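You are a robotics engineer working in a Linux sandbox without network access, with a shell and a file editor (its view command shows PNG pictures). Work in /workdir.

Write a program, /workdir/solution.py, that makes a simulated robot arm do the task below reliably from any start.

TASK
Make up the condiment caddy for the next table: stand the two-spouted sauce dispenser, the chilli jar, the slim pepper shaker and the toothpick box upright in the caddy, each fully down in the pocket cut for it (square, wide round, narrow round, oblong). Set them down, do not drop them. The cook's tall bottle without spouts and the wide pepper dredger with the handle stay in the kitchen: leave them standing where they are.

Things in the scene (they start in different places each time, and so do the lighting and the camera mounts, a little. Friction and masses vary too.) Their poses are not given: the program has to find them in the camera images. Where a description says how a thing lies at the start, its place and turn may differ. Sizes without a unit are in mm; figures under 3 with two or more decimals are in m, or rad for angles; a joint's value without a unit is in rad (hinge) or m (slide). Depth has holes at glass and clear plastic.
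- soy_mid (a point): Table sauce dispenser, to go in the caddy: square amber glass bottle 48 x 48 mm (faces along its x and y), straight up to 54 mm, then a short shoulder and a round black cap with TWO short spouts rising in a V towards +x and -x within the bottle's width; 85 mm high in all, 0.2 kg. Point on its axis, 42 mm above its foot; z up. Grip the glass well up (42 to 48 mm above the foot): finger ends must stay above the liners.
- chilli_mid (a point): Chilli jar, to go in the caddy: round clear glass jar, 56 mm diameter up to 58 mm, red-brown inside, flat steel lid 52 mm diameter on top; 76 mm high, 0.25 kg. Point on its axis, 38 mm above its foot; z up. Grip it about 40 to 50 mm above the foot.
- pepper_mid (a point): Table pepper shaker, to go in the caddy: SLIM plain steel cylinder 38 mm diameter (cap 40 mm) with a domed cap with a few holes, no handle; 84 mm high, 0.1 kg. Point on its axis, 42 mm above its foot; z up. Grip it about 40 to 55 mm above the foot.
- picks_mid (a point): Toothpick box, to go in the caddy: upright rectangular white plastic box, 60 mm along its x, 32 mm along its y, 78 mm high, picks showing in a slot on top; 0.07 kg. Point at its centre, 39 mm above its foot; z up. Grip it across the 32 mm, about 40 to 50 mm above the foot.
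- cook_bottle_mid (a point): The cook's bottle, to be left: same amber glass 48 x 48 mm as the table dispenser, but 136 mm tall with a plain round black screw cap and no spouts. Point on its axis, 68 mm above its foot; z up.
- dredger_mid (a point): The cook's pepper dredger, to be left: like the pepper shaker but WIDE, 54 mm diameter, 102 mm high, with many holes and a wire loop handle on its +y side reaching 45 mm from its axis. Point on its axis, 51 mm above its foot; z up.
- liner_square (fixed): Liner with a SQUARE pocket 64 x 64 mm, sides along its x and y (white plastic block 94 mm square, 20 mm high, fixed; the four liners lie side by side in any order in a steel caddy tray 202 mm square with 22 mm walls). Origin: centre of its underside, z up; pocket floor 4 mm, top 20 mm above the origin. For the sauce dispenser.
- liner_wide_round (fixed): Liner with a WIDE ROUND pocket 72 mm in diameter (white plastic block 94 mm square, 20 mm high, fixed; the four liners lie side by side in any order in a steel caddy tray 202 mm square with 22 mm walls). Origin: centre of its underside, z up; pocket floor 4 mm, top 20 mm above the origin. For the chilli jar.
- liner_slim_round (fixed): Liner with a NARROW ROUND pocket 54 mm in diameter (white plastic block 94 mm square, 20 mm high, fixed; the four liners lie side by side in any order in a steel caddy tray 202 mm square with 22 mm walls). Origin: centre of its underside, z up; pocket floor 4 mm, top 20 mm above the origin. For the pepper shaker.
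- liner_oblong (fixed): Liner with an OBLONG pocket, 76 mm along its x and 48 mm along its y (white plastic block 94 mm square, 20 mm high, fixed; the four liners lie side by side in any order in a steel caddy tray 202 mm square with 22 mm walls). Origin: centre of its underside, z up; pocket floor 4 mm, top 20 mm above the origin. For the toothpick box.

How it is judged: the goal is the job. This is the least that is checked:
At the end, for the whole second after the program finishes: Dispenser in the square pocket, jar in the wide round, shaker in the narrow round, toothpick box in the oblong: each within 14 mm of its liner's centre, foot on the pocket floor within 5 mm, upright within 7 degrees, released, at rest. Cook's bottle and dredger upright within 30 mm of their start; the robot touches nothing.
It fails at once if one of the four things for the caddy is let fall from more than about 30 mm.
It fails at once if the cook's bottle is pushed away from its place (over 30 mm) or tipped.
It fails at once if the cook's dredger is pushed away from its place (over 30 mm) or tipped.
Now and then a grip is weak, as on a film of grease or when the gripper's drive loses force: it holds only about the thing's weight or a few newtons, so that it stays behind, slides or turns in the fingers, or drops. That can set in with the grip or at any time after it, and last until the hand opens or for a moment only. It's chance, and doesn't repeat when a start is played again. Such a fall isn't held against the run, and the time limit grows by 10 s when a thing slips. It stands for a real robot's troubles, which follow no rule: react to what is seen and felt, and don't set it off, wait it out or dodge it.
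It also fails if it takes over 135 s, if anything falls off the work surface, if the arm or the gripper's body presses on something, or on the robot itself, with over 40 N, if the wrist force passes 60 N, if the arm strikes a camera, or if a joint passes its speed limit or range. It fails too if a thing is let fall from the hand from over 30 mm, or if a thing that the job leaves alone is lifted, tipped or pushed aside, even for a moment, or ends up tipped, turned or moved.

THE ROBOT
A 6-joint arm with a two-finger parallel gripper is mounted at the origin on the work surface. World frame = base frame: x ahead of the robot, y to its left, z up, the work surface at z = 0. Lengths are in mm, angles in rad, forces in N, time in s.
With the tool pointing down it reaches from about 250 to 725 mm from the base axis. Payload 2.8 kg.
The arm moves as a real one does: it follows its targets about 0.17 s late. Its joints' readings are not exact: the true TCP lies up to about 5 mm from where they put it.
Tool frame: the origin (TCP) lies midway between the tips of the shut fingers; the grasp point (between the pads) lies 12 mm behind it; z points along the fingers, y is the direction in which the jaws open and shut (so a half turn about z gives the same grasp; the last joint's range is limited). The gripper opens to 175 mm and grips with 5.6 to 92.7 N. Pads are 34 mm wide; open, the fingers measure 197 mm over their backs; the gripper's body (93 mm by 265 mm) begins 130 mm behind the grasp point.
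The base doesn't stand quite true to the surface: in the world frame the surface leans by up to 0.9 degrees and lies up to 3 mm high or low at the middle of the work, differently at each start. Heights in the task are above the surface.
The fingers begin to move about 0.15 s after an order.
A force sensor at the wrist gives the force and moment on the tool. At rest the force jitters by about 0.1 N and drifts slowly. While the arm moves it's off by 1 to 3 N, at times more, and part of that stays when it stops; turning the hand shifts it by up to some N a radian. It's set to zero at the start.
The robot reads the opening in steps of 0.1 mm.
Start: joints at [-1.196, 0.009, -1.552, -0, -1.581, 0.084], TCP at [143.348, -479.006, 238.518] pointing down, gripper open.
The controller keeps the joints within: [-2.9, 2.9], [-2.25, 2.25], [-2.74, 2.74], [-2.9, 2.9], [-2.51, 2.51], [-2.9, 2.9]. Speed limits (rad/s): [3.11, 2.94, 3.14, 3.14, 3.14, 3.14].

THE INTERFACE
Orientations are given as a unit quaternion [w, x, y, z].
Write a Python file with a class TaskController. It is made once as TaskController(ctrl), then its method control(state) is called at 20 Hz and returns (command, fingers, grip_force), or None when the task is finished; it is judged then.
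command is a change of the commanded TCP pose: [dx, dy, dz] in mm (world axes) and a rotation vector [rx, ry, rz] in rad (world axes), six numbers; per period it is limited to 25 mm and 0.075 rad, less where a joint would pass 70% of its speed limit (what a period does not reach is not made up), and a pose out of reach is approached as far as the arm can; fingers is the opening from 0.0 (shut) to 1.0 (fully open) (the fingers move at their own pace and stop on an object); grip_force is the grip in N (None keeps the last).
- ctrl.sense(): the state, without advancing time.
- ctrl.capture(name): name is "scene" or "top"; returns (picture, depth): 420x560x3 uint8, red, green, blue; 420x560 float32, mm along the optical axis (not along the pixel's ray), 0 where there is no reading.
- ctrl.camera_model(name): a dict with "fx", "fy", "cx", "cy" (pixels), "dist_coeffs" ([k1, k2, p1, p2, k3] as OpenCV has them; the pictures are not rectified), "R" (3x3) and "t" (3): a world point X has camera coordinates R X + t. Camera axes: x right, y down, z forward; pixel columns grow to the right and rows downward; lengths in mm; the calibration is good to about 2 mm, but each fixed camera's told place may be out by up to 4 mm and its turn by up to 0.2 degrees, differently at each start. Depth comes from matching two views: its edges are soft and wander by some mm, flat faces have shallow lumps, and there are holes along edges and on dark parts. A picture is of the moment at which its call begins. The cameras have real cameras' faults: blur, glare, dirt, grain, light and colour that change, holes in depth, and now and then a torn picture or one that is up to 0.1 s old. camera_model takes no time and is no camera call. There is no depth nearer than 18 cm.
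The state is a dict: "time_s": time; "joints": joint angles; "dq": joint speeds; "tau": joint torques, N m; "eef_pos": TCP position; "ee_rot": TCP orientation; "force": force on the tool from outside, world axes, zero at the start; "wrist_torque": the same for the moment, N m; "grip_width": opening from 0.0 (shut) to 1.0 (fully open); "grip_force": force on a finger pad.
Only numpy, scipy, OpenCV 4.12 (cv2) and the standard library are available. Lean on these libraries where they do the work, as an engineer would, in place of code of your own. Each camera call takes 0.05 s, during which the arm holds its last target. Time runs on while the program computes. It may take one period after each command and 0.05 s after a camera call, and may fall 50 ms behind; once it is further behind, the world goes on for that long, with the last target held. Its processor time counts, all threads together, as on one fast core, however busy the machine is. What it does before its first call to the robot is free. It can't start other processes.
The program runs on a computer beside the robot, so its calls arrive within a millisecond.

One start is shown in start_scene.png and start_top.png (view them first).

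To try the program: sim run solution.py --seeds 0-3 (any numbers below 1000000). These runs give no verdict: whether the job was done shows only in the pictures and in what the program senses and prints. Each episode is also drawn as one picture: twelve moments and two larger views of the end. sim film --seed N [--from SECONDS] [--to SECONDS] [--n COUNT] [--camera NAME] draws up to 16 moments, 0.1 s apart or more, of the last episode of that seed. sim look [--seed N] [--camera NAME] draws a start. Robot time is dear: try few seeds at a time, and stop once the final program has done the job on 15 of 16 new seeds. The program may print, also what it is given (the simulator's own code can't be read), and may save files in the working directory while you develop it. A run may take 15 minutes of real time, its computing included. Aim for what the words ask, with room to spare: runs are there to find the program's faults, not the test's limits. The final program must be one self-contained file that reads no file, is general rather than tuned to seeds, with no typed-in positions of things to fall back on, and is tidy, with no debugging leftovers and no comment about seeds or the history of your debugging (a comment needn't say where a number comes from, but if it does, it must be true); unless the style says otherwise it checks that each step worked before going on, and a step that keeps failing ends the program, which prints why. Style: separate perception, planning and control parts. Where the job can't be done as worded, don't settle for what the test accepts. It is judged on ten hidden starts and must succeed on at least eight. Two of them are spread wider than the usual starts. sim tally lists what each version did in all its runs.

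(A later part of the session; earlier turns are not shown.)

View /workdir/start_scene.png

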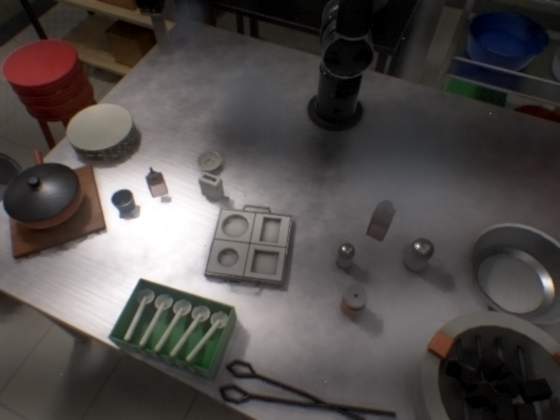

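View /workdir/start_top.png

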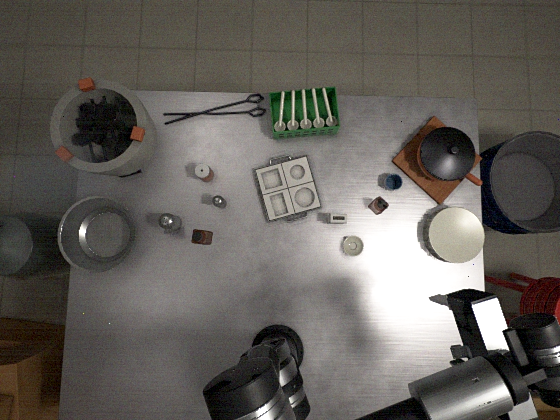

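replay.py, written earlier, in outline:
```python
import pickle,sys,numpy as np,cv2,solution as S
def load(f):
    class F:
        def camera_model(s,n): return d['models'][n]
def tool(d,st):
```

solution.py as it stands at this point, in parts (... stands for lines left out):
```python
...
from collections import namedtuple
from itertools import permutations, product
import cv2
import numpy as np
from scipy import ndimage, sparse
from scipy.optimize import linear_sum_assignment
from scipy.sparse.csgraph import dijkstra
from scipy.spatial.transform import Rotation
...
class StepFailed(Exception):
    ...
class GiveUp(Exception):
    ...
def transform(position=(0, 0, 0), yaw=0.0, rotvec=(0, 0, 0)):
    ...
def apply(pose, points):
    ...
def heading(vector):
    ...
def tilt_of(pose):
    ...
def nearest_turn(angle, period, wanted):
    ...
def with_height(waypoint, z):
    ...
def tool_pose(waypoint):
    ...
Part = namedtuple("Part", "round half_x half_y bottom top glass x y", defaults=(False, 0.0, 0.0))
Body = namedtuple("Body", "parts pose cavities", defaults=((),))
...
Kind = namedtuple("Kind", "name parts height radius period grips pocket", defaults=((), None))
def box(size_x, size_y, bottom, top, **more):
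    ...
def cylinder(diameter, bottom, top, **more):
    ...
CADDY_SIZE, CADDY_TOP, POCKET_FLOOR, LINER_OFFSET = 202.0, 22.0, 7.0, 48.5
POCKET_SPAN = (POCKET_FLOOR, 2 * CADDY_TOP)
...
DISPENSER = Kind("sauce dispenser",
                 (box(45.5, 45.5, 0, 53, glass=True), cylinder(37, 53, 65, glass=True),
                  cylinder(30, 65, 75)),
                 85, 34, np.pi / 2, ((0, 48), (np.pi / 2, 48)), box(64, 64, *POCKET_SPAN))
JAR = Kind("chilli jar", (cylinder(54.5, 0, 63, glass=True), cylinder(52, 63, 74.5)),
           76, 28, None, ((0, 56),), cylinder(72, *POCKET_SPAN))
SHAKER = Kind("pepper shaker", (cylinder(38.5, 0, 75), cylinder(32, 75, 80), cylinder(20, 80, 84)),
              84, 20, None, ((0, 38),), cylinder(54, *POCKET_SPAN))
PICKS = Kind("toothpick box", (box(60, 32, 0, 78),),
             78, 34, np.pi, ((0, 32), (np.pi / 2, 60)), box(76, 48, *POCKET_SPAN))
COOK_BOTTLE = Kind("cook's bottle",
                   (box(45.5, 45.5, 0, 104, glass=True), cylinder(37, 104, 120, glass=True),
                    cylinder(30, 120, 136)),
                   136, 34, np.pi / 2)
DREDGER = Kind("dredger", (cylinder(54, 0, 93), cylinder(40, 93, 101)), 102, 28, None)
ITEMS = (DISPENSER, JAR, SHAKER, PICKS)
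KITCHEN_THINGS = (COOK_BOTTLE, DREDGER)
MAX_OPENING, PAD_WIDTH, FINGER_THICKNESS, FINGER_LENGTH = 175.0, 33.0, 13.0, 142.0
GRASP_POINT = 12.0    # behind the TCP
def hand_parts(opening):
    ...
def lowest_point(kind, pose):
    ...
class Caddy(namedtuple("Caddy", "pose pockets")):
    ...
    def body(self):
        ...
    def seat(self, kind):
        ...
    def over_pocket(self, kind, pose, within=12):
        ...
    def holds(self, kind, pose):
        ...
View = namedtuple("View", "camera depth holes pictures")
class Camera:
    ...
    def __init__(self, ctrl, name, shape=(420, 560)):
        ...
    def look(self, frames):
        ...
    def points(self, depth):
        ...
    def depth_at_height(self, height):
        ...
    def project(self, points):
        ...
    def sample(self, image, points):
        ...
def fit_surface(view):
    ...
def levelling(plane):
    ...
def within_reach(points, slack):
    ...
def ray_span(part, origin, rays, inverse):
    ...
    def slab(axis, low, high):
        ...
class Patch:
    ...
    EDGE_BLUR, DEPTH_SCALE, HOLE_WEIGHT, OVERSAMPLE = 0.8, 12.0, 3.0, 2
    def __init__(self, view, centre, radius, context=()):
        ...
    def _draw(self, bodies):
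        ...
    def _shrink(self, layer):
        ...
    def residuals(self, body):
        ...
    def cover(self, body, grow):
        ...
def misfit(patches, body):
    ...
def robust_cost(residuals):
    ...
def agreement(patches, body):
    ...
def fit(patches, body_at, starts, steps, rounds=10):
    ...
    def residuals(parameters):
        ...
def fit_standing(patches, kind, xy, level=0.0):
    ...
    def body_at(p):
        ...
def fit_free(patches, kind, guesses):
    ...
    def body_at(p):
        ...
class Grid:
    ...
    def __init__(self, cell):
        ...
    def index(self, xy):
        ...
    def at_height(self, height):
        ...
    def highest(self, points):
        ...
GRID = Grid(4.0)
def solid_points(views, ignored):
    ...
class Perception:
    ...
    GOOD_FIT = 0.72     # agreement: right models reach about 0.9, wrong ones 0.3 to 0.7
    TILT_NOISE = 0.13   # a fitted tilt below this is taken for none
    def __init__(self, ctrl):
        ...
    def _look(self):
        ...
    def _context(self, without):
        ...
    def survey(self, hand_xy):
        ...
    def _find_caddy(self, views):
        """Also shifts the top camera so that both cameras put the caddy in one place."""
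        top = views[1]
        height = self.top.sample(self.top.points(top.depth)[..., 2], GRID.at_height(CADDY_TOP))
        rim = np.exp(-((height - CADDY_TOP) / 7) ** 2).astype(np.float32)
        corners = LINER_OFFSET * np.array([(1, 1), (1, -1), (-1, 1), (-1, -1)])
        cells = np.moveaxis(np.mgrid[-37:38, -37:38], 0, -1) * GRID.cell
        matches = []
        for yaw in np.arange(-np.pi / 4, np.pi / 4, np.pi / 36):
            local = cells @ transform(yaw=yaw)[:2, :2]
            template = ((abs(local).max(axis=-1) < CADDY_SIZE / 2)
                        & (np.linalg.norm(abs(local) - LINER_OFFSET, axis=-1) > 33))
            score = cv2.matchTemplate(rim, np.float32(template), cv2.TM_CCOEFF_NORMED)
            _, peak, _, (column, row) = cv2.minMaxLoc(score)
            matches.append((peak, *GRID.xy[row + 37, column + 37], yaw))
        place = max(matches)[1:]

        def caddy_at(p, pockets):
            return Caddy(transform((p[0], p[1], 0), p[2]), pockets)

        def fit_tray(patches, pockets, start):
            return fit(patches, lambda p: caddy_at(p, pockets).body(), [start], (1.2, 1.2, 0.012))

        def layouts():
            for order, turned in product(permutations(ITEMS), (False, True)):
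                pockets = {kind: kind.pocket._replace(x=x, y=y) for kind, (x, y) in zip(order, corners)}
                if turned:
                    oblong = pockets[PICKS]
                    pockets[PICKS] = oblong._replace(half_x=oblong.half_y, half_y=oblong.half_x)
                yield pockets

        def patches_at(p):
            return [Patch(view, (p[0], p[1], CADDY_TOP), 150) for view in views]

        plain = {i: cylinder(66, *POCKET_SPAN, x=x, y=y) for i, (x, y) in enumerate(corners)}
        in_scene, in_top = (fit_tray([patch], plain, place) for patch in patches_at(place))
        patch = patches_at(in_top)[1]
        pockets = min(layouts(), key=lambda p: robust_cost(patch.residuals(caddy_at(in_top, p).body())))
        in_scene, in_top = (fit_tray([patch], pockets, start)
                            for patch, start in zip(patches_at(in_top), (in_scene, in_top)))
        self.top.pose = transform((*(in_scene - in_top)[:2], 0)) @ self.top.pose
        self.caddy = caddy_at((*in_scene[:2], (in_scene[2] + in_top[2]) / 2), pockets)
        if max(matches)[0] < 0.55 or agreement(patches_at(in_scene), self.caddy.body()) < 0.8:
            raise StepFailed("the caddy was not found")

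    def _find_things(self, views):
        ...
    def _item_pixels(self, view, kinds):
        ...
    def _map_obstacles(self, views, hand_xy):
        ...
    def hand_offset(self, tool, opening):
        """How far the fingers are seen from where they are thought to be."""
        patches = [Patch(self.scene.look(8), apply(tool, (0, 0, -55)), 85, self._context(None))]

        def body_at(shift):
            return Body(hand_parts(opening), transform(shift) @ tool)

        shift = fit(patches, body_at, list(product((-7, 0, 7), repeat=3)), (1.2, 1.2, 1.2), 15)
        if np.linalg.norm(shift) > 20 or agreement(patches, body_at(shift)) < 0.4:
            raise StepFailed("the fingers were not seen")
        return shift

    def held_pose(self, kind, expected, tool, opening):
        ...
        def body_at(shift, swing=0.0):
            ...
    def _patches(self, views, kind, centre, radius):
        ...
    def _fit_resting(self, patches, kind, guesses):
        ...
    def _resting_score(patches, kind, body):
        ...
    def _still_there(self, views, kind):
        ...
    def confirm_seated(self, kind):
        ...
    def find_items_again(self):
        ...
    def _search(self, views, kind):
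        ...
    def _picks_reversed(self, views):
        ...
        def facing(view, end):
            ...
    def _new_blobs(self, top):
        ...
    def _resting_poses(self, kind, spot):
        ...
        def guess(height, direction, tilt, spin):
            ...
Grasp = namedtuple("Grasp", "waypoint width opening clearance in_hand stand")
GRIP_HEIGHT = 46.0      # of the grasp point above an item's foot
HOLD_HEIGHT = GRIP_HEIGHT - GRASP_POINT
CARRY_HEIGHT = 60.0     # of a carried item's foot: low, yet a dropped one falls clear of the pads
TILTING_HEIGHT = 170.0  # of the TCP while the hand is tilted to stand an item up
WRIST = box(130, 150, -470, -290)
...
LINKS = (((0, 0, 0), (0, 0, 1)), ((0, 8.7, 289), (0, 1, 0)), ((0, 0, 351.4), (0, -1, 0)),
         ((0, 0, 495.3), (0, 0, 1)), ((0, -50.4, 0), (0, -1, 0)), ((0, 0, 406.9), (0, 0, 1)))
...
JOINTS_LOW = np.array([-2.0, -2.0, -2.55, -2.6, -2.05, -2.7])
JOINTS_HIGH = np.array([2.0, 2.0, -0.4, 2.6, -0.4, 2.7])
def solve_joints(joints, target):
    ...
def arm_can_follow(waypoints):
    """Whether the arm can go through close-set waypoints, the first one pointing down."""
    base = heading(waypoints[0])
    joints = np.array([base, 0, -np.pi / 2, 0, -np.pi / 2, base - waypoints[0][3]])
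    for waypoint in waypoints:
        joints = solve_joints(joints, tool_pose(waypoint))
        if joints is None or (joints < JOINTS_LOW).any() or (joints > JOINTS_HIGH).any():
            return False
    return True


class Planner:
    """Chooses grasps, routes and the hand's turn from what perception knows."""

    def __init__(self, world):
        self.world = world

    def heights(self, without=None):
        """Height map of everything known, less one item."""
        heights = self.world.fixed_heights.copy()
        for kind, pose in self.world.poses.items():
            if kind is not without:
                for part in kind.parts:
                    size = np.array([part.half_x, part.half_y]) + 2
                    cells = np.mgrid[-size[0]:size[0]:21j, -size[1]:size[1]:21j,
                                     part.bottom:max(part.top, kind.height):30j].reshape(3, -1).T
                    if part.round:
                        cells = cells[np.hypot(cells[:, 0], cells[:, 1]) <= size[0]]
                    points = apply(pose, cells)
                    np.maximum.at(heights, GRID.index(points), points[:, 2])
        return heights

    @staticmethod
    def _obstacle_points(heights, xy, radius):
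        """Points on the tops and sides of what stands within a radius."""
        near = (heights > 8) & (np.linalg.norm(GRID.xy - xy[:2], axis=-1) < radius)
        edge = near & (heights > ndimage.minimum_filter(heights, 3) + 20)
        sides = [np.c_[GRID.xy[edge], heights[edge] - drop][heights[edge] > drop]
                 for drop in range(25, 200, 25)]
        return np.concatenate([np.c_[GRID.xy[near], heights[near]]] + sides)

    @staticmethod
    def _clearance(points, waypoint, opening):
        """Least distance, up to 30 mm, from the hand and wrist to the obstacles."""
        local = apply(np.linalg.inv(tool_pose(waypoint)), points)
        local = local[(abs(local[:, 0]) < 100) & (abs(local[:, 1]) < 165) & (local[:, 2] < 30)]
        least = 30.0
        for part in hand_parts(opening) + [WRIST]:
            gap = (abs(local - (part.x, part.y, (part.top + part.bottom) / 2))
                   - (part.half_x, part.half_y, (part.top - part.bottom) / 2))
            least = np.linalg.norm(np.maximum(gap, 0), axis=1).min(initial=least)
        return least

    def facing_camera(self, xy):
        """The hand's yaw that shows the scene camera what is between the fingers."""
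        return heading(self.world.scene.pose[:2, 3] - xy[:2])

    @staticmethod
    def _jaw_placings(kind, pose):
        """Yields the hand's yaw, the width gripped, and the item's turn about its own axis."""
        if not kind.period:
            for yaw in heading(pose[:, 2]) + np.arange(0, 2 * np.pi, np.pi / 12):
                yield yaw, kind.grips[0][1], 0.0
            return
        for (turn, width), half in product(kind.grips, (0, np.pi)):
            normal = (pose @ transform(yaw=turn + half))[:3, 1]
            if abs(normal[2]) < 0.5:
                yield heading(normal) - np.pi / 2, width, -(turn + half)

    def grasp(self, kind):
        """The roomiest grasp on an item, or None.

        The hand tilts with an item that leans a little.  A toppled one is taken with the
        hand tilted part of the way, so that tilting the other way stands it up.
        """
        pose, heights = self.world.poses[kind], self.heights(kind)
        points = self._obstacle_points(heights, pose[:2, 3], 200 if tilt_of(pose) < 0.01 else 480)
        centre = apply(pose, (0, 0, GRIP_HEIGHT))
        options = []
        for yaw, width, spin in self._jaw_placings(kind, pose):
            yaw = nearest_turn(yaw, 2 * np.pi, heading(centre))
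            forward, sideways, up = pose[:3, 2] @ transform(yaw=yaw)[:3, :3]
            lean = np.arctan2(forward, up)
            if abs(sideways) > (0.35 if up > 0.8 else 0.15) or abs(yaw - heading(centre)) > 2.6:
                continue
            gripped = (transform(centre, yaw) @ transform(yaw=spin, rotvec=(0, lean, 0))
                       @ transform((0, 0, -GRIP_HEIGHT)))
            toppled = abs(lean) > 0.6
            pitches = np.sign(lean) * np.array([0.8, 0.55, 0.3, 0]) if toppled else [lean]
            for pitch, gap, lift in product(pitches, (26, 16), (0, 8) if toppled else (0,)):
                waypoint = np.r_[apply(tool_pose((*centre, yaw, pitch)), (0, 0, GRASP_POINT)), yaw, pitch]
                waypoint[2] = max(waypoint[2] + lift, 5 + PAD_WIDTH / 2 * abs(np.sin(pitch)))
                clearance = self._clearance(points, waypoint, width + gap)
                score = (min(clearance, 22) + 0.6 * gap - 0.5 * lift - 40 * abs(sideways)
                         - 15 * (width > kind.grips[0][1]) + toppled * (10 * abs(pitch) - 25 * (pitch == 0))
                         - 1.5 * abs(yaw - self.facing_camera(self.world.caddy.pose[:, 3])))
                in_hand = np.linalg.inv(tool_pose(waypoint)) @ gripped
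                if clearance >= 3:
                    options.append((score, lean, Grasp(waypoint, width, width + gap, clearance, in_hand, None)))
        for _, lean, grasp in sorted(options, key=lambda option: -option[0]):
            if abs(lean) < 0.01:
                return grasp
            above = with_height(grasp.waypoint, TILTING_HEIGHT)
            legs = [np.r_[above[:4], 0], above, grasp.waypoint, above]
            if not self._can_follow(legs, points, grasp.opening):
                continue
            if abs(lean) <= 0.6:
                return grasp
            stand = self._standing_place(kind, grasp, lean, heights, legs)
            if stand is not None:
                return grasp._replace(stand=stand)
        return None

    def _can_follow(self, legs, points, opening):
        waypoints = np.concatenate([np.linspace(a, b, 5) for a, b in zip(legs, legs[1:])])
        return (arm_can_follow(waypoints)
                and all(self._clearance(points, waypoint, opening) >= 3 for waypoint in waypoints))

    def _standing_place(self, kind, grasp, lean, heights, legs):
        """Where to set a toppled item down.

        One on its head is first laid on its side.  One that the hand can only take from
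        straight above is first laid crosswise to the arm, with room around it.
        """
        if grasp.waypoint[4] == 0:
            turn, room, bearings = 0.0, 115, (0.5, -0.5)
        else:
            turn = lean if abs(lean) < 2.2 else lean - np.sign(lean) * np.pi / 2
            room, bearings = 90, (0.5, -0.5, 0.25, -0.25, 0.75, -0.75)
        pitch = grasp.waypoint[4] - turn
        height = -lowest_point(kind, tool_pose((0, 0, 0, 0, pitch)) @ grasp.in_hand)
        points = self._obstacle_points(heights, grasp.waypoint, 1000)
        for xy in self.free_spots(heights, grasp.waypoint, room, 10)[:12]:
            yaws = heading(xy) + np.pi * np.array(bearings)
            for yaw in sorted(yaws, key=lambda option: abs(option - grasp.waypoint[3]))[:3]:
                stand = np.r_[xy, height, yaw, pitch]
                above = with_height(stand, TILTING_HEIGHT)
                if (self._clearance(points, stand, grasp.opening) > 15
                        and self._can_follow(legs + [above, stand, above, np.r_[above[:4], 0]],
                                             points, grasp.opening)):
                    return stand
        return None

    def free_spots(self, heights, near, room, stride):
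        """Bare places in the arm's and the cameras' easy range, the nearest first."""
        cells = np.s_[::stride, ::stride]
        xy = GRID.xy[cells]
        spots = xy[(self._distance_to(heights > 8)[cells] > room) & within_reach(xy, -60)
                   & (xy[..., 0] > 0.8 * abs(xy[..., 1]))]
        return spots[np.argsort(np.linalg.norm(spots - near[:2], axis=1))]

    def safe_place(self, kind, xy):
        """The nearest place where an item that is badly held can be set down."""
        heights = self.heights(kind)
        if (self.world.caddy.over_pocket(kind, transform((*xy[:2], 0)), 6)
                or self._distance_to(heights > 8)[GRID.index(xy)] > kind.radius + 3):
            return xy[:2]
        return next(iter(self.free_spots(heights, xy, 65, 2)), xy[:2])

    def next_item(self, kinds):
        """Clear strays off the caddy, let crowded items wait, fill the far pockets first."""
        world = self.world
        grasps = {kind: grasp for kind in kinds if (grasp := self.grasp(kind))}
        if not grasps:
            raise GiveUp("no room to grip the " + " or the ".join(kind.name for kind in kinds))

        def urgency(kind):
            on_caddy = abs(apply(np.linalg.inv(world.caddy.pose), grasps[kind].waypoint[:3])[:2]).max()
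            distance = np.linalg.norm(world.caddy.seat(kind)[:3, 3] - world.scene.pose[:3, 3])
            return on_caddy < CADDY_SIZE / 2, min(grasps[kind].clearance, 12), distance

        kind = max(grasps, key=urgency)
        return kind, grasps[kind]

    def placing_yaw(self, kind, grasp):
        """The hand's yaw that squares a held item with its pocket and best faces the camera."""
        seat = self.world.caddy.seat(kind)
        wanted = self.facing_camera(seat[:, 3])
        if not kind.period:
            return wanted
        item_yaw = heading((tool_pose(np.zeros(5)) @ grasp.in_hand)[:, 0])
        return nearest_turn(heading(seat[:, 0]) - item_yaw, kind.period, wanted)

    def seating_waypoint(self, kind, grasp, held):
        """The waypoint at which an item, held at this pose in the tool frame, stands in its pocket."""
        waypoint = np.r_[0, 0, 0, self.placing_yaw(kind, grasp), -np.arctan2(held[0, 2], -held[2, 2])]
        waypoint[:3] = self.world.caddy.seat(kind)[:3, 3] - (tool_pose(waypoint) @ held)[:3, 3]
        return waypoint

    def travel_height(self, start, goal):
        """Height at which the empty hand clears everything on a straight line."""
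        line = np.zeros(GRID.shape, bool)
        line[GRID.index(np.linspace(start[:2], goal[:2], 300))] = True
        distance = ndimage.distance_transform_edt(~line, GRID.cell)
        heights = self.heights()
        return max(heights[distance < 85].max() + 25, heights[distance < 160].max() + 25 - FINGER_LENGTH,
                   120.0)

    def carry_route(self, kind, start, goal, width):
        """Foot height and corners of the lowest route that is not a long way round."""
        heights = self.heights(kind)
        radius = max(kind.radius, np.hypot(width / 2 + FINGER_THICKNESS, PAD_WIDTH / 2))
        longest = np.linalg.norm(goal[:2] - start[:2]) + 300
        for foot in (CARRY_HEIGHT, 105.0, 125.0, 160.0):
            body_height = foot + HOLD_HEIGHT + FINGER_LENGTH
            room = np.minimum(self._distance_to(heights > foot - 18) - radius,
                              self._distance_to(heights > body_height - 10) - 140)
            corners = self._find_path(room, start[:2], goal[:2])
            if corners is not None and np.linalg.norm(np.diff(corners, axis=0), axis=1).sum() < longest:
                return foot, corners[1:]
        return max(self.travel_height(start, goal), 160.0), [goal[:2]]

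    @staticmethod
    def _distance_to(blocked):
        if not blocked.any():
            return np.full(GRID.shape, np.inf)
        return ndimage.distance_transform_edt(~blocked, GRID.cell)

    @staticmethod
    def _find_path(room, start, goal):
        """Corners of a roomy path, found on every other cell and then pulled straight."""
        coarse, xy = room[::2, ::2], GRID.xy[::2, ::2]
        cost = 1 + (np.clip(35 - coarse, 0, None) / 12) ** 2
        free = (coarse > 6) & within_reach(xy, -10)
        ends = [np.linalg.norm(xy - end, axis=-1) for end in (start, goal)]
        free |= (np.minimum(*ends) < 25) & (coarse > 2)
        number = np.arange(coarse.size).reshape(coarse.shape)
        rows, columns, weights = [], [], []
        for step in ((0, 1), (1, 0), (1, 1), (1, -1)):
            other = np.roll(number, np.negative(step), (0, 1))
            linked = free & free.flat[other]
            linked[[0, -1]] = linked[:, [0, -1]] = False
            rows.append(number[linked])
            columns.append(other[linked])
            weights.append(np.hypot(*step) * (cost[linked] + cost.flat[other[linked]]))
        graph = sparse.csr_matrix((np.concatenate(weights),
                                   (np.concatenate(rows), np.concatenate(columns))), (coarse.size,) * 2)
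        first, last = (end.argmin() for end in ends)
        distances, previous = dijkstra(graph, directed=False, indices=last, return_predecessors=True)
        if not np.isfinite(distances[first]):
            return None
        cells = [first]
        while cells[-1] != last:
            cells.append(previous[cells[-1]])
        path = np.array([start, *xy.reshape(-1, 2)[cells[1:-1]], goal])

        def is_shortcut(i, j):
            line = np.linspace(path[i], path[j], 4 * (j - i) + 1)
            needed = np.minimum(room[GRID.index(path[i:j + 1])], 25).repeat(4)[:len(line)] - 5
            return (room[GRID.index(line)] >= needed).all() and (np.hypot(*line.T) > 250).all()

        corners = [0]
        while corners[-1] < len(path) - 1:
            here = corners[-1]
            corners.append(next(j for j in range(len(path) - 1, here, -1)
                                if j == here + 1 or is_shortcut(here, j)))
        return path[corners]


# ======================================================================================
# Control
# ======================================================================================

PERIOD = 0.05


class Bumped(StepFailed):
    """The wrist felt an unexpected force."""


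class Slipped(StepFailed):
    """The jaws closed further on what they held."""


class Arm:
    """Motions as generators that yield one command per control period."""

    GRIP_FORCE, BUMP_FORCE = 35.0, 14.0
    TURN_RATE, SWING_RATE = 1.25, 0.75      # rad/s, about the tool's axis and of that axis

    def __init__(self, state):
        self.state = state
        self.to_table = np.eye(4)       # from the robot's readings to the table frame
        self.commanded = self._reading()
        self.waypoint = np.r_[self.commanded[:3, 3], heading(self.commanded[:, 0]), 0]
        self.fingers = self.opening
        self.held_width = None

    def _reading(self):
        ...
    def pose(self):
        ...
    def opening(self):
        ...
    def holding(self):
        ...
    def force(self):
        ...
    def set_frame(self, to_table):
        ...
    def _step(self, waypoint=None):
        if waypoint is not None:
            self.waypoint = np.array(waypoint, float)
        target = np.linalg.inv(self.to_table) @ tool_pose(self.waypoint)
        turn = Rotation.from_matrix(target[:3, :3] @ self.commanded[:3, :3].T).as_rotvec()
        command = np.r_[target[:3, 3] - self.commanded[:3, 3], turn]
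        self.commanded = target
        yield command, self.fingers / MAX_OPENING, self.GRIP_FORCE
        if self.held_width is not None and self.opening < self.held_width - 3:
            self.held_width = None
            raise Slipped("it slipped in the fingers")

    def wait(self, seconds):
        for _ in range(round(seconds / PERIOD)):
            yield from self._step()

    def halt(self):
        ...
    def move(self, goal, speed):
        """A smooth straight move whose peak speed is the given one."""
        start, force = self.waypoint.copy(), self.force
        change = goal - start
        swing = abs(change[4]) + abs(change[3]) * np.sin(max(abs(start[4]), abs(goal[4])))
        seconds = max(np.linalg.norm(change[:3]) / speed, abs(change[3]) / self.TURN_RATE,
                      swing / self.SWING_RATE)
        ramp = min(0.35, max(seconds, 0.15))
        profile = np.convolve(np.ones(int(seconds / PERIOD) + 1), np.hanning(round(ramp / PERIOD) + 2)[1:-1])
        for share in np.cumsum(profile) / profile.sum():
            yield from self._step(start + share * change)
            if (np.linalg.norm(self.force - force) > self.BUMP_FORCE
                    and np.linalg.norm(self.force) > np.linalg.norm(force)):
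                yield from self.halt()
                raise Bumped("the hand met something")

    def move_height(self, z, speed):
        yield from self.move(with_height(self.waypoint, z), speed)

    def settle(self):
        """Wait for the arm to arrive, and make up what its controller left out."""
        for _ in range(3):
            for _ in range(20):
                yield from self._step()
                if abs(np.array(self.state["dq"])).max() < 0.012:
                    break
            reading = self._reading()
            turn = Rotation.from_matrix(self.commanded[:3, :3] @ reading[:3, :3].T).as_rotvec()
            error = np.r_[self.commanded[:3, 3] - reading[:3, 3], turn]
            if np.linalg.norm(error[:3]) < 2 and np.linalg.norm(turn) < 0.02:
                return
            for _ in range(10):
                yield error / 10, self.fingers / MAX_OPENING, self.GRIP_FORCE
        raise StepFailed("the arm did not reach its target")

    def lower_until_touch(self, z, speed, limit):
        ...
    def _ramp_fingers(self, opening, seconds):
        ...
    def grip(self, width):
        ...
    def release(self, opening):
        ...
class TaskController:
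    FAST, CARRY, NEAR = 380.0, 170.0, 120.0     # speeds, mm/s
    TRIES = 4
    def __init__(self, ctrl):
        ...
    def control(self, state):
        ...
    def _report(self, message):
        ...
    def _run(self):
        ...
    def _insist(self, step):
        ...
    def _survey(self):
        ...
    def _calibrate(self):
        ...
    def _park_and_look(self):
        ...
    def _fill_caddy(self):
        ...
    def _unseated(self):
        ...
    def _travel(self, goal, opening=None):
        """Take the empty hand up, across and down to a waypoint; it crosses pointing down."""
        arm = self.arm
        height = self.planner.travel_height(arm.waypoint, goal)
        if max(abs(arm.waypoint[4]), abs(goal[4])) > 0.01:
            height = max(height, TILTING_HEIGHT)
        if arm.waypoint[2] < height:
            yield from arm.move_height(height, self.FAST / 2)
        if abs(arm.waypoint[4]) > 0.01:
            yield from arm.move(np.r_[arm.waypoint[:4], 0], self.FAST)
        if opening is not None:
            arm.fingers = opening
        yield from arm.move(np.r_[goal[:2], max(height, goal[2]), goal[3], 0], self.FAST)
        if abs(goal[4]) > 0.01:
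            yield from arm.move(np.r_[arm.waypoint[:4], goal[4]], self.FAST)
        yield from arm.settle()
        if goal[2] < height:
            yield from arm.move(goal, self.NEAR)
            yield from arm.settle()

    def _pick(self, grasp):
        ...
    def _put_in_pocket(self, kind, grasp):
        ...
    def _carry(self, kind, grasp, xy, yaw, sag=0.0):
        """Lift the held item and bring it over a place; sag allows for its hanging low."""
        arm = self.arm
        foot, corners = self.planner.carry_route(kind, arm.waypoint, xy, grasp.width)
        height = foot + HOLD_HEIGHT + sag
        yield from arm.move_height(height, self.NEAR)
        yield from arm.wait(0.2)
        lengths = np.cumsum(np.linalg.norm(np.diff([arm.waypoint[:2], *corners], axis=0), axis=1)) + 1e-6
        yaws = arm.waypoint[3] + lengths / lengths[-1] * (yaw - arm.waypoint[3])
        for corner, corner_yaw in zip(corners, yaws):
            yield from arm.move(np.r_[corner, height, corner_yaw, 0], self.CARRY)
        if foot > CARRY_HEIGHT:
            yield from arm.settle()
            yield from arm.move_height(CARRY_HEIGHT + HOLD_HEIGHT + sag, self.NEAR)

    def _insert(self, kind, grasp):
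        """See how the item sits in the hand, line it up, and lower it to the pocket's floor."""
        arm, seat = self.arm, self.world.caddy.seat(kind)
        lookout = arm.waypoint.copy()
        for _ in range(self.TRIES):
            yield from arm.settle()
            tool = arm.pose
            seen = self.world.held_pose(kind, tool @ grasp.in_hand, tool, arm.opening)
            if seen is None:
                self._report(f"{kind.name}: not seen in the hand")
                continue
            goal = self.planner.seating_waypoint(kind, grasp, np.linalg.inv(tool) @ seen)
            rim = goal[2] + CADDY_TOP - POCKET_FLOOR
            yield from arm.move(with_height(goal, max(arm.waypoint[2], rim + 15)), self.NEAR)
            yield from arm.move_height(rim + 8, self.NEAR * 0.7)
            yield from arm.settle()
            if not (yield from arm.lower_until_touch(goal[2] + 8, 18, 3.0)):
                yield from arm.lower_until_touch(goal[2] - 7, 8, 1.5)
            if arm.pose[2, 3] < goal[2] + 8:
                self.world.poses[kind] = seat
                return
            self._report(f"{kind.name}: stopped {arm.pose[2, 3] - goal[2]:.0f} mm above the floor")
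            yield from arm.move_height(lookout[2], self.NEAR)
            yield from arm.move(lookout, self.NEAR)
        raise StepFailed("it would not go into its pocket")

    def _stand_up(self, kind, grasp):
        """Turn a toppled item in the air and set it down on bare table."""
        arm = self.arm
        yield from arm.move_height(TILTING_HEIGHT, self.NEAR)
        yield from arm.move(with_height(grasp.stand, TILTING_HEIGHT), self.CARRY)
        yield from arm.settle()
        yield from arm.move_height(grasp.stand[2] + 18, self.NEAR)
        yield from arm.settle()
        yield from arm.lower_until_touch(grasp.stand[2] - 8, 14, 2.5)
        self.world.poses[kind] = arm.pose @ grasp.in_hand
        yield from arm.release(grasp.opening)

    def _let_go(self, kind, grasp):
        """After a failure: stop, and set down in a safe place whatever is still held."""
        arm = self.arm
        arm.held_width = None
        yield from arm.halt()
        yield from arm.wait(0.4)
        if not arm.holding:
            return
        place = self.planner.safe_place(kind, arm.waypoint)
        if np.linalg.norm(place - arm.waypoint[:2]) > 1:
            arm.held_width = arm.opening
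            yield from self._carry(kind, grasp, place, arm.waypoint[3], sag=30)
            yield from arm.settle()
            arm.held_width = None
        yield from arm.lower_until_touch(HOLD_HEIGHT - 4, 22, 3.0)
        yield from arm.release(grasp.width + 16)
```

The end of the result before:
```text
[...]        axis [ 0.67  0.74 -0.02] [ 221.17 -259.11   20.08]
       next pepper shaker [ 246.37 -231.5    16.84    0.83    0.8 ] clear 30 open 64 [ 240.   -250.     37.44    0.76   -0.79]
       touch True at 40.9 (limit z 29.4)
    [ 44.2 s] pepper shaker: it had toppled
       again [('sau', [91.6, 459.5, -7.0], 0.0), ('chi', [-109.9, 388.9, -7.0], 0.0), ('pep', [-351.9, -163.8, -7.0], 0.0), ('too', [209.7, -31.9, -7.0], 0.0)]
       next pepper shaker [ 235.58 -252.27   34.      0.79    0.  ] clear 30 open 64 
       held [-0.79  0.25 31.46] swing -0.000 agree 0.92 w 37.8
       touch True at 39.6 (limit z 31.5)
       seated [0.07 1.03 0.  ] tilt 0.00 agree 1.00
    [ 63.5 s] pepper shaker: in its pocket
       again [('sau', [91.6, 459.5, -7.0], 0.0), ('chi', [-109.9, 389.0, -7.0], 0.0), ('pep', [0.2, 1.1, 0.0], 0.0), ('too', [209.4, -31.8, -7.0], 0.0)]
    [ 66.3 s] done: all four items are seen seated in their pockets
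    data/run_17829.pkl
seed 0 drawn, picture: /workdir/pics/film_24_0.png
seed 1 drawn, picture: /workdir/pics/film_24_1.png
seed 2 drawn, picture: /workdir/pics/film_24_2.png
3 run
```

```bash
cd /workdir; sim film --seed 0 --from 55.5 --to 58.5 --n 16
```

```text
picture: /workdir/pics/part_0_0.png
```

View /workdir/pics/part_0_0.png

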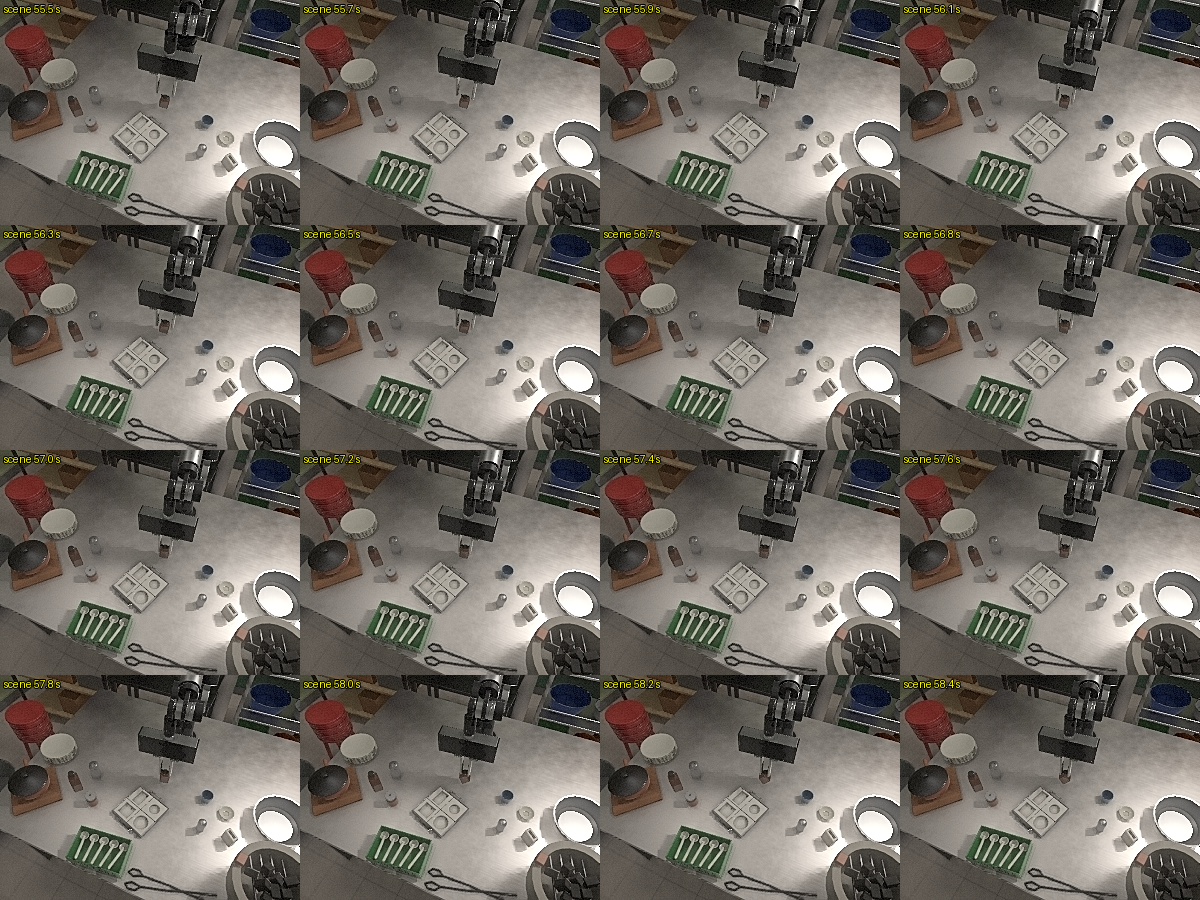

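```bash
cd /workdir; sim film --seed 0 --from 49 --to 58.4 --n 12; python3 -c "
import cv2,numpy as np
im=cv2.imread('pics/part_0_0.png'); print(im.shape)
t=[cv2.resize(im[r*225:r*225+150,c*300+110:c*300+220],None,fx=3,fy=3,interpolation=cv2.INTER_CUBIC) for r in range(3) for c in range(4)]
cv2.imwrite('pics/b.png',np.vstack([np.hstack(t[:6]),np.hstack(t[6:])]))"; ls -t pics | head -3
```

View /workdir/pics/film_24_0.png

```text
picture: /workdir/pics/part_1_0.png
(900, 1200, 3)
b.png
part_1_0.png
part_0_0.png
```

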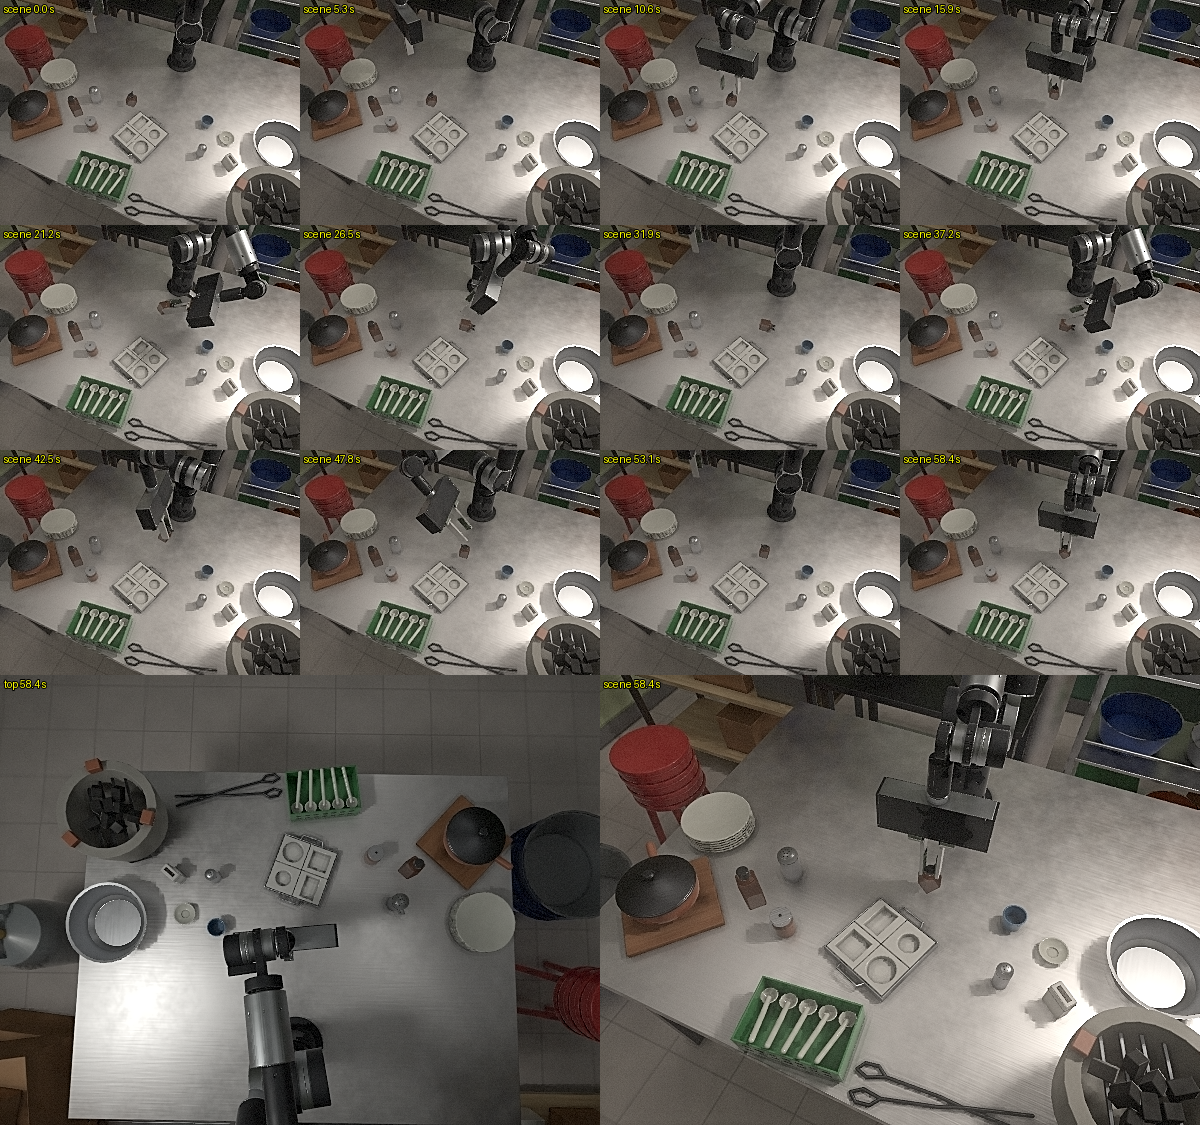

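```bash
cd /workdir; python3 - <<'E'
s=open('solution.py').read()
def rep(a,b):
    global s
    assert s.count(a)==1,a
    s=s.replace(a,b)
def between(a,b,new):
    i=s.index(a); rep(s[i:s.index(b,i)],new)
rep("        yield from arm.halt()\n        yield from arm.wait(0.4)","        yield from arm.wait(0.5)")
between("    def halt(","    def move(",'''    def _stop_if_bumped(self):
        """On a new force, pull the target back to where the hand is and raise."""
        if (np.linalg.norm(self.force - self.free_force) > self.BUMP_FORCE
                and np.linalg.norm(self.force) > np.linalg.norm(self.free_force)):
            lead = self.waypoint[:3] - self.pose[:3, 3]
            for _ in range(2):
                yield from self._step(self.waypoint - np.r_[lead / 2, 0, 0])
            raise Bumped("the hand met something")

''')
rep("        start, force = self.waypoint.copy(), self.force\n","        start, self.free_force = self.waypoint.copy(), self.force\n")
between("            if (np.linalg.norm(self.force - force)","\n    def move_height","            yield from self._stop_if_bumped()\n")
rep('''                yield from self._step()
                if abs(np.array''','''                yield from self._step()
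                yield from self._stop_if_bumped()
                if abs(np.array''')
rep('''self.GRIP_FORCE
        raise StepFailed("the arm''','''self.GRIP_FORCE
                yield from self._stop_if_bumped()
        raise StepFailed("the arm''')
rep("        self.held_width = None\n\n    def _reading","        self.held_width = None          # while set, a narrower opening counts as a slip\n        self.free_force = self.force    # as felt at the start of the last move\n\n    def _reading")
rep("    GRIP_FORCE, BUMP_FORCE = 35.0, 14.0\n","    GRIP_FORCE = 22.0       # firm, yet a jammed item slides before the wrist is overloaded\n    BUMP_FORCE = 12.0\n")
rep("self.held_width - 3:","self.held_width - 2:")
rep("HOLD_HEIGHT - 4, 22, 3.0","HOLD_HEIGHT - 4, 14, 3.0")
rep("goal[2] + 8, 18, 3.0","goal[2] + 7, 16, 3.0")
rep("goal[2] - 7, 8, 1.5","goal[2] - 9, 8, 1.5")
rep("arm.pose[2, 3] < goal[2] + 8:","arm.pose[2, 3] < goal[2] + 7.5:")
rep("grasp.stand[2] - 8, 14, 2.5","grasp.stand[2] - 8, 12, 2.5")
rep('''        height = foot + HOLD_HEIGHT + sag
''','''        low = CARRY_HEIGHT + HOLD_HEIGHT + sag
        height = max(foot + HOLD_HEIGHT + sag, arm.waypoint[2])
''')
rep('''        if foot > CARRY_HEIGHT:
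            yield from arm.settle()
            yield from arm.move_height(CARRY_HEIGHT + HOLD_HEIGHT + sag, self.NEAR)''','''        if height > low + 1:
            yield from arm.settle()
            yield from arm.move_height(low, self.NEAR)''')
between("    def travel_height","    def carry_route",'''    def travel_route(self, start, goal):
        """TCP height and corners of a way for the empty hand, over everything and round the base."""
        line = np.linspace(start[:2], goal[:2], 300)
        radii = np.hypot(*line.T)
        corners = [goal[:2]]
        if radii.min() < min(300, radii[0] - 15, radii[-1] - 15):
            corners.insert(0, line[radii.argmin()] * 340 / radii.min())
            line = np.r_[np.linspace(start[:2], corners[0], 200), np.linspace(*corners, 200)]
        on_line = np.zeros(GRID.shape, bool)
        on_line[GRID.index(line)] = True
        distance, heights = self._distance_to(on_line), self.heights()
        return max(heights[distance < 85].max() + 25, heights[distance < 160].max() + 25 - FINGER_LENGTH,
                   120.0), corners

''')
rep("        return max(self.travel_height(start, goal), 160.0), [goal[:2]]","        return self.travel_route(start, goal)")
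rep("within_reach(xy, -10)","within_reach(xy, 0) & (np.linalg.norm(xy, axis=-1) > 275)")
rep("height = self.planner.travel_height(arm.waypoint, goal)","height, corners = self.planner.travel_route(arm.waypoint, goal)")
rep("        yield from arm.move(np.r_[goal[:2], max(height, goal[2]), goal[3], 0], self.FAST)\n","        yield from arm.follow(corners, max(height, goal[2]), goal[3], self.FAST)\n")
between("        lengths = np.cumsum","        if height > low","        yield from arm.follow(corners, height, yaw, self.CARRY)\n")
rep('''    def settle(self):''','''    def follow(self, corners, z, yaw, speed):
        """Go through corners at a height, pointing down and turning to a yaw on the way."""
        legs = np.linalg.norm(np.diff([self.waypoint[:2], *corners], axis=0), axis=1) + 1e-6
        yaws = self.waypoint[3] + np.cumsum(legs) / legs.sum() * (yaw - self.waypoint[3])
        for corner, corner_yaw in zip(corners, yaws):
            yield from self.move(np.r_[corner, z, corner_yaw, 0], speed)

    def settle(self):''')
rep("body_at(shift)) < 0.4","body_at(shift)) < 0.6")
rep("self.caddy.body()) < 0.8","self.caddy.body()) < 0.75")
open('solution.py','w').write(s)
E
cat > t8.py <<'E'
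from replay import *
import glob
for f in sorted(glob.glob('data/run_*.pkl')):
    try: d,w,V=load(f)
    except Exception as e: print(f,repr(e)); continue
    print(f,S.agreement([S.Patch(v[1],(*w.caddy.pose[:2,3],22),150) for v in V[:2]],w.caddy.body()),len(w.poses))
E
python3 t8.py; cat solution.py devtail.py > dev.py; sim run dev.py --seeds 7-14 | grep -v -E "touch True|seated \[|in its pocket|drawn"
```

```text
data/run_13870.pkl 1.0 6
data/run_15221.pkl 1.0 6
data/run_17829.pkl 0.9997729336966394 6
data/run_19233.pkl 0.9994229659549914 6
data/run_26683.pkl 1.0 6
data/run_27489.pkl 0.9997850386930353 6
data/run_3497.pkl IndexError('list index out of range')
data/run_5371.pkl 0.9998895149707214 6
seed 7: ran (70.75 s, 2.05 s of it while the program computed)
  peaks (forces smoothed over 0.04 s; joint_speed as a share of its limit): {'wrist_N': 9.79, 'joint_speed': 0.37}
  printed:
       hand offset [ 1.02 -0.74  3.75] agree 0.88
       next sauce dispenser [671.55 190.98  34.     0.94   0.  ] clear 30 open 74 
       route 105.0 1
       held [-4.21  0.23 36.85] swing 0.000 agree 0.87 w 47.9
       next chilli jar [414.57 253.61  34.     0.52   0.  ] clear 30 open 82 
       held [-1.35 -0.84 32.99] swing -0.000 agree 0.89 w 55.6
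       next pepper shaker [ 361.31 -285.43   34.      0.52    0.  ] clear 27 open 64 
       held [ 2.07 -0.65 31.97] swing 0.000 agree 0.94 w 38.0
       next toothpick box [ 533.44 -274.94   34.     -0.91    0.  ] clear 11 open 58 
       held [ 1.13  1.91 34.97] swing 0.000 agree 0.88 w 32.0
       again [('sau', [2.2, 0.3, 0.0], 0.0), ('chi', [-0.4, -0.0, 0.0], 0.0), ('pep', [0.3, 1.1, 0.0], 0.0), ('too', [2.1, 2.5, 0.0], 0.0)]
    [ 68.4 s] done: all four items are seen seated in their pockets
    data/run_3497.pkl
seed 8: ran (71.93 s, 2.98 s of it while the program computed)
  peaks (forces smoothed over 0.04 s; joint_speed as a share of its limit): {'wrist_N': 9.71, 'joint_speed': 0.46}
  printed:
       hand offset [ 7.13 -4.14  3.11] agree 0.90
       next chilli jar [ 480.08 -325.71   34.      1.31    0.  ] clear 23 open 82 
       held [ 1.45 -0.72 33.48] swing -0.000 agree 0.89 w 55.6
       next toothpick box [558.52 357.59  34.     0.77   0.  ] clear 30 open 86 
       held [-4.63 -2.11 32.16] swing -0.000 agree 0.90 w 60.0
       next sauce dispenser [ 514.08 -411.26   34.      0.49    0.  ] clear 30 open 74 
       held [ 1.34  0.13 34.4 ] swing 0.000 agree 0.89 w 48.0
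       next pepper shaker [485.17 444.43  34.     1.31   0.  ] clear 23 open 64 
       held [-3.58 -0.19 31.37] swing -0.000 agree 0.93 w 38.0
       again [('sau', [1.7, 1.0, 0.0], 0.0), ('chi', [1.1, 1.6, 0.0], 0.0), ('pep', [-0.4, 0.6, 0.0], 0.0), ('too', [0.6, 2.0, 0.0], 0.0)]
    [ 69.6 s] done: all four items are seen seated in their pockets
    data/run_15902.pkl
seed 9: ran (68.92 s, 3.52 s of it while the program computed)
  peaks (forces smoothed over 0.04 s; joint_speed as a share of its limit): {'wrist_N': 7.41, 'joint_speed': 0.49}
  printed:
       hand offset [0.07 0.39 4.78] agree 0.91
       next toothpick box [ 609.82 -278.64   34.      1.28    0.  ] clear 30 open 58 
       held [-0.17 -1.28 33.46] swing -0.000 agree 0.91 w 32.2
       next chilli jar [563.75 312.33  34.     0.52   0.  ] clear 30 open 82 
       held [-2.52  0.05 33.42] swing 0.000 agree 0.90 w 55.2
       next pepper shaker [466.52 431.36  34.     0.79   0.  ] clear 25 open 64 
       held [-4.02 -0.44 33.08] swing 0.000 agree 0.91 w 38.0
       next sauce dispenser [346.6  358.65  34.    -0.02   0.  ] clear 30 open 74 
       held [-1.66 -0.62 34.31] swing -0.000 agree 0.89 w 47.9
       again [('sau', [1.0, 1.3, 0.0], 0.0), ('chi', [-0.2, 1.8, 0.0], 0.0), ('pep', [-1.1, 1.5, 0.0], 0.0), ('too', [2.5, 0.4, 0.0], 0.0)]
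    [ 66.5 s] done: all four items are seen seated in their pockets
    data/run_3162.pkl
seed 10: ran (78.83 s, 3.28 s of it while the program computed)
  peaks (forces smoothed over 0.04 s; joint_speed as a share of its limit): {'wrist_N': 10.3, 'joint_speed': 0.48}
  printed:
       hand offset [4.84 2.14 3.75] agree 0.86
       next chilli jar [ 376.78 -296.01   34.      0.      0.  ] clear 25 open 82 
    [ 11.3 s] chilli jar: the arm did not reach its target
       again [('sau', [22.2, 504.8, -7.0], 0.0), ('chi', [-95.3, -193.3, -7.0], 0.0), ('pep', [-42.0, 289.5, -7.0], 0.0), ('too', [-141.5, 409.6, -7.0], 0.0)]
       next chilli jar [ 376.65 -296.14   34.      0.      0.  ] clear 25 open 82 
       held [-0.3  -0.57 33.2 ] swing -0.000 agree 0.89 w 55.6
       next toothpick box [354.12 400.78  34.    -0.38   0.  ] clear 30 open 58 
       held [-3.05  0.15 34.37] swing -0.000 agree 0.88 w 32.0
       next sauce dispenser [588.2  378.19  34.     0.97   0.  ] clear 30 open 74 
       held [-5.19 -2.22 35.38] swing 0.000 agree 0.91 w 47.9
       next pepper shaker [547.73 256.92  34.     0.52   0.  ] clear 30 open 64 
       held [-0.31  0.13 34.35] swing -0.000 agree 0.95 w 38.0
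       again [('sau', [1.2, 2.2, 0.0], 0.0), ('chi', [1.0, 2.1, 0.0], 0.0), ('pep', [-0.8, 0.9, 0.0], 0.0), ('too', [2.0, 0.6, 0.0], 0.0)]
    [ 76.4 s] done: all four items are seen seated in their pockets
    data/run_34563.pkl
seed 11: ran (69.58 s, 3.23 s of it while the program computed)
  peaks (forces smoothed over 0.04 s; joint_speed as a share of its limit): {'wrist_N': 10.02, 'joint_speed': 0.49}
  printed:
       hand offset [ 1.08 -4.55  0.76] agree 0.89
       next pepper shaker [ 420.8  -398.67   34.      0.26    0.  ] clear 30 open 64 
       held [ 0.38  0.05 34.01] swing 0.000 agree 0.92 w 38.0
       next chilli jar [411.53 416.15  34.     0.79   0.  ] clear 24 open 82 
       held [-2.59 -0.42 35.03] swing -0.000 agree 0.89 w 55.4
       next sauce dispenser [ 511.13 -467.31   34.      0.06    0.  ] clear 30 open 74 
       held [-0.88  0.18 38.24] swing 0.000 agree 0.88 w 47.9
       next toothpick box [642.49 249.19  34.    -0.6    0.  ] clear 30 open 58 
       held [ 0.04 -0.19 33.41] swing 0.000 agree 0.88 w 32.0
       again [('sau', [1.6, 0.3, 0.0], 0.0), ('chi', [1.6, 1.2, 0.0], 0.0), ('pep', [1.3, 2.2, 0.0], 0.0), ('too', [1.4, 0.8, 0.0], 0.0)]
    [ 67.1 s] done: all four items are seen seated in their pockets
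    data/run_12318.pkl
seed 12: ran (84.53 s, 4.13 s of it while the program computed)
  peaks (forces smoothed over 0.04 s; joint_speed as a share of its limit): {'wrist_N': 8.0, 'joint_speed': 0.54}
  printed:
       hand offset [ 4.32 -1.49  2.35] agree 0.89
       next chilli jar [ 553.9  -329.36   34.      0.52    0.  ] clear 30 open 82 
       held [-0.07 -0.01 34.57] swing -0.000 agree 0.87 w 55.2
       next toothpick box [606.07 364.04  34.     0.56   0.  ] clear 28 open 58 
    [ 26.6 s] toothpick box: it slipped in the fingers
       again [('sau', [-226.2, 467.8, -7.0], 0.0), ('chi', [1.3, 1.3, 0.0], 0.0), ('pep', [-106.1, -335.9, -7.0], 0.0), ('too', [-50.8, 491.0, -7.0], 0.0)]
       next toothpick box [605.99 364.04  34.     0.51   0.  ] clear 28 open 58 
       held [-3.26  0.77 33.95] swing 0.000 agree 0.89 w 32.5
       next pepper shaker [ 478.16 -346.42   34.      1.83    0.  ] clear 25 open 64 
       held [ 0.67  0.11 30.98] swing -0.000 agree 0.93 w 38.0
       next sauce dispenser [452.55 435.35  34.     1.57   0.  ] clear 30 open 74 
       held [-3.31 -1.16 34.61] swing 0.000 agree 0.92 w 48.0
       again [('sau', [1.1, 1.4, 0.0], 0.0), ('chi', [1.2, 1.4, 0.0], 0.0), ('pep', [-0.6, 0.3, 0.0], 0.0), ('too', [1.4, -0.4, 0.0], 0.0)]
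    [ 82.2 s] done: all four items are seen seated in their pockets
    data/run_921.pkl
seed 13: ran (73.55 s, 3.55 s of it while the program computed)
  peaks (forces smoothed over 0.04 s; joint_speed as a share of its limit): {'wrist_N': 10.99, 'joint_speed': 0.55}
  printed:
       hand offset [-1.92 -4.04 -0.13] agree 0.89
       next toothpick box [616.83 252.45  34.    -0.11   0.  ] clear 30 open 58 
       held [-4.77  1.49 32.55] swing 0.000 agree 0.87 w 32.0
       next sauce dispenser [ 484.01 -296.82   34.      1.65    0.  ] clear 30 open 74 
       held [-0.5  -1.55 32.83] swing 0.000 agree 0.88 w 47.9
       next pepper shaker [473.08 327.35  34.     0.79   0.  ] clear 24 open 64 
       held [-4.46  0.19 33.5 ] swing 0.000 agree 0.87 w 38.1
       next chilli jar [ 362.19 -267.46   34.      0.52    0.  ] clear 30 open 82 
       held [ 2.3  -1.02 32.84] swing 0.000 agree 0.89 w 55.5
       again [('sau', [1.0, -1.1, 0.0], 0.0), ('chi', [0.3, -0.4, 0.0], 0.0), ('pep', [0.7, 0.9, 0.0], 0.0), ('too', [3.3, 0.6, 0.0], 0.0)]
    [ 71.2 s] done: all four items are seen seated in their pockets
    data/run_12838.pkl
seed 14: ran (67.67 s, 3.07 s of it while the program computed)
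  peaks (forces smoothed over 0.04 s; joint_speed as a share of its limit): {'wrist_N': 15.15, 'joint_speed': 0.54}
  printed:
       hand offset [1.26 2.31 3.36] agree 0.87
       next pepper shaker [586.11 388.19  34.     0.52   0.  ] clear 30 open 64 
       held [-1.46  0.65 35.15] swing 0.000 agree 0.93 w 38.0
       next toothpick box [523.95 147.55  34.     1.12   0.  ] clear 30 open 58 
       held [-2.84  0.02 34.47] swing 0.000 agree 0.89 w 32.2
       next sauce dispenser [517.25 295.74  34.    -0.52   0.  ] clear 27 open 74 
       route 105.0 1
       held [-0.5  -0.35 34.14] swing -0.000 agree 0.90 w 47.9
       next chilli jar [ 663.71 -191.64   34.      0.79    0.  ] clear 23 open 82 
       held [-0.78 -0.45 34.11] swing 0.000 agree 0.88 w 55.6
       again [('sau', [1.1, 0.1, 0.0], 0.0), ('chi', [1.0, 0.1, 0.0], 0.0), ('pep', [-1.1, -0.3, 0.0], 0.0), ('too', [1.0, 0.2, 0.0], 0.0)]
    [ 65.3 s] done: all four items are seen seated in their pockets
    data/run_9531.pkl
8 run
```

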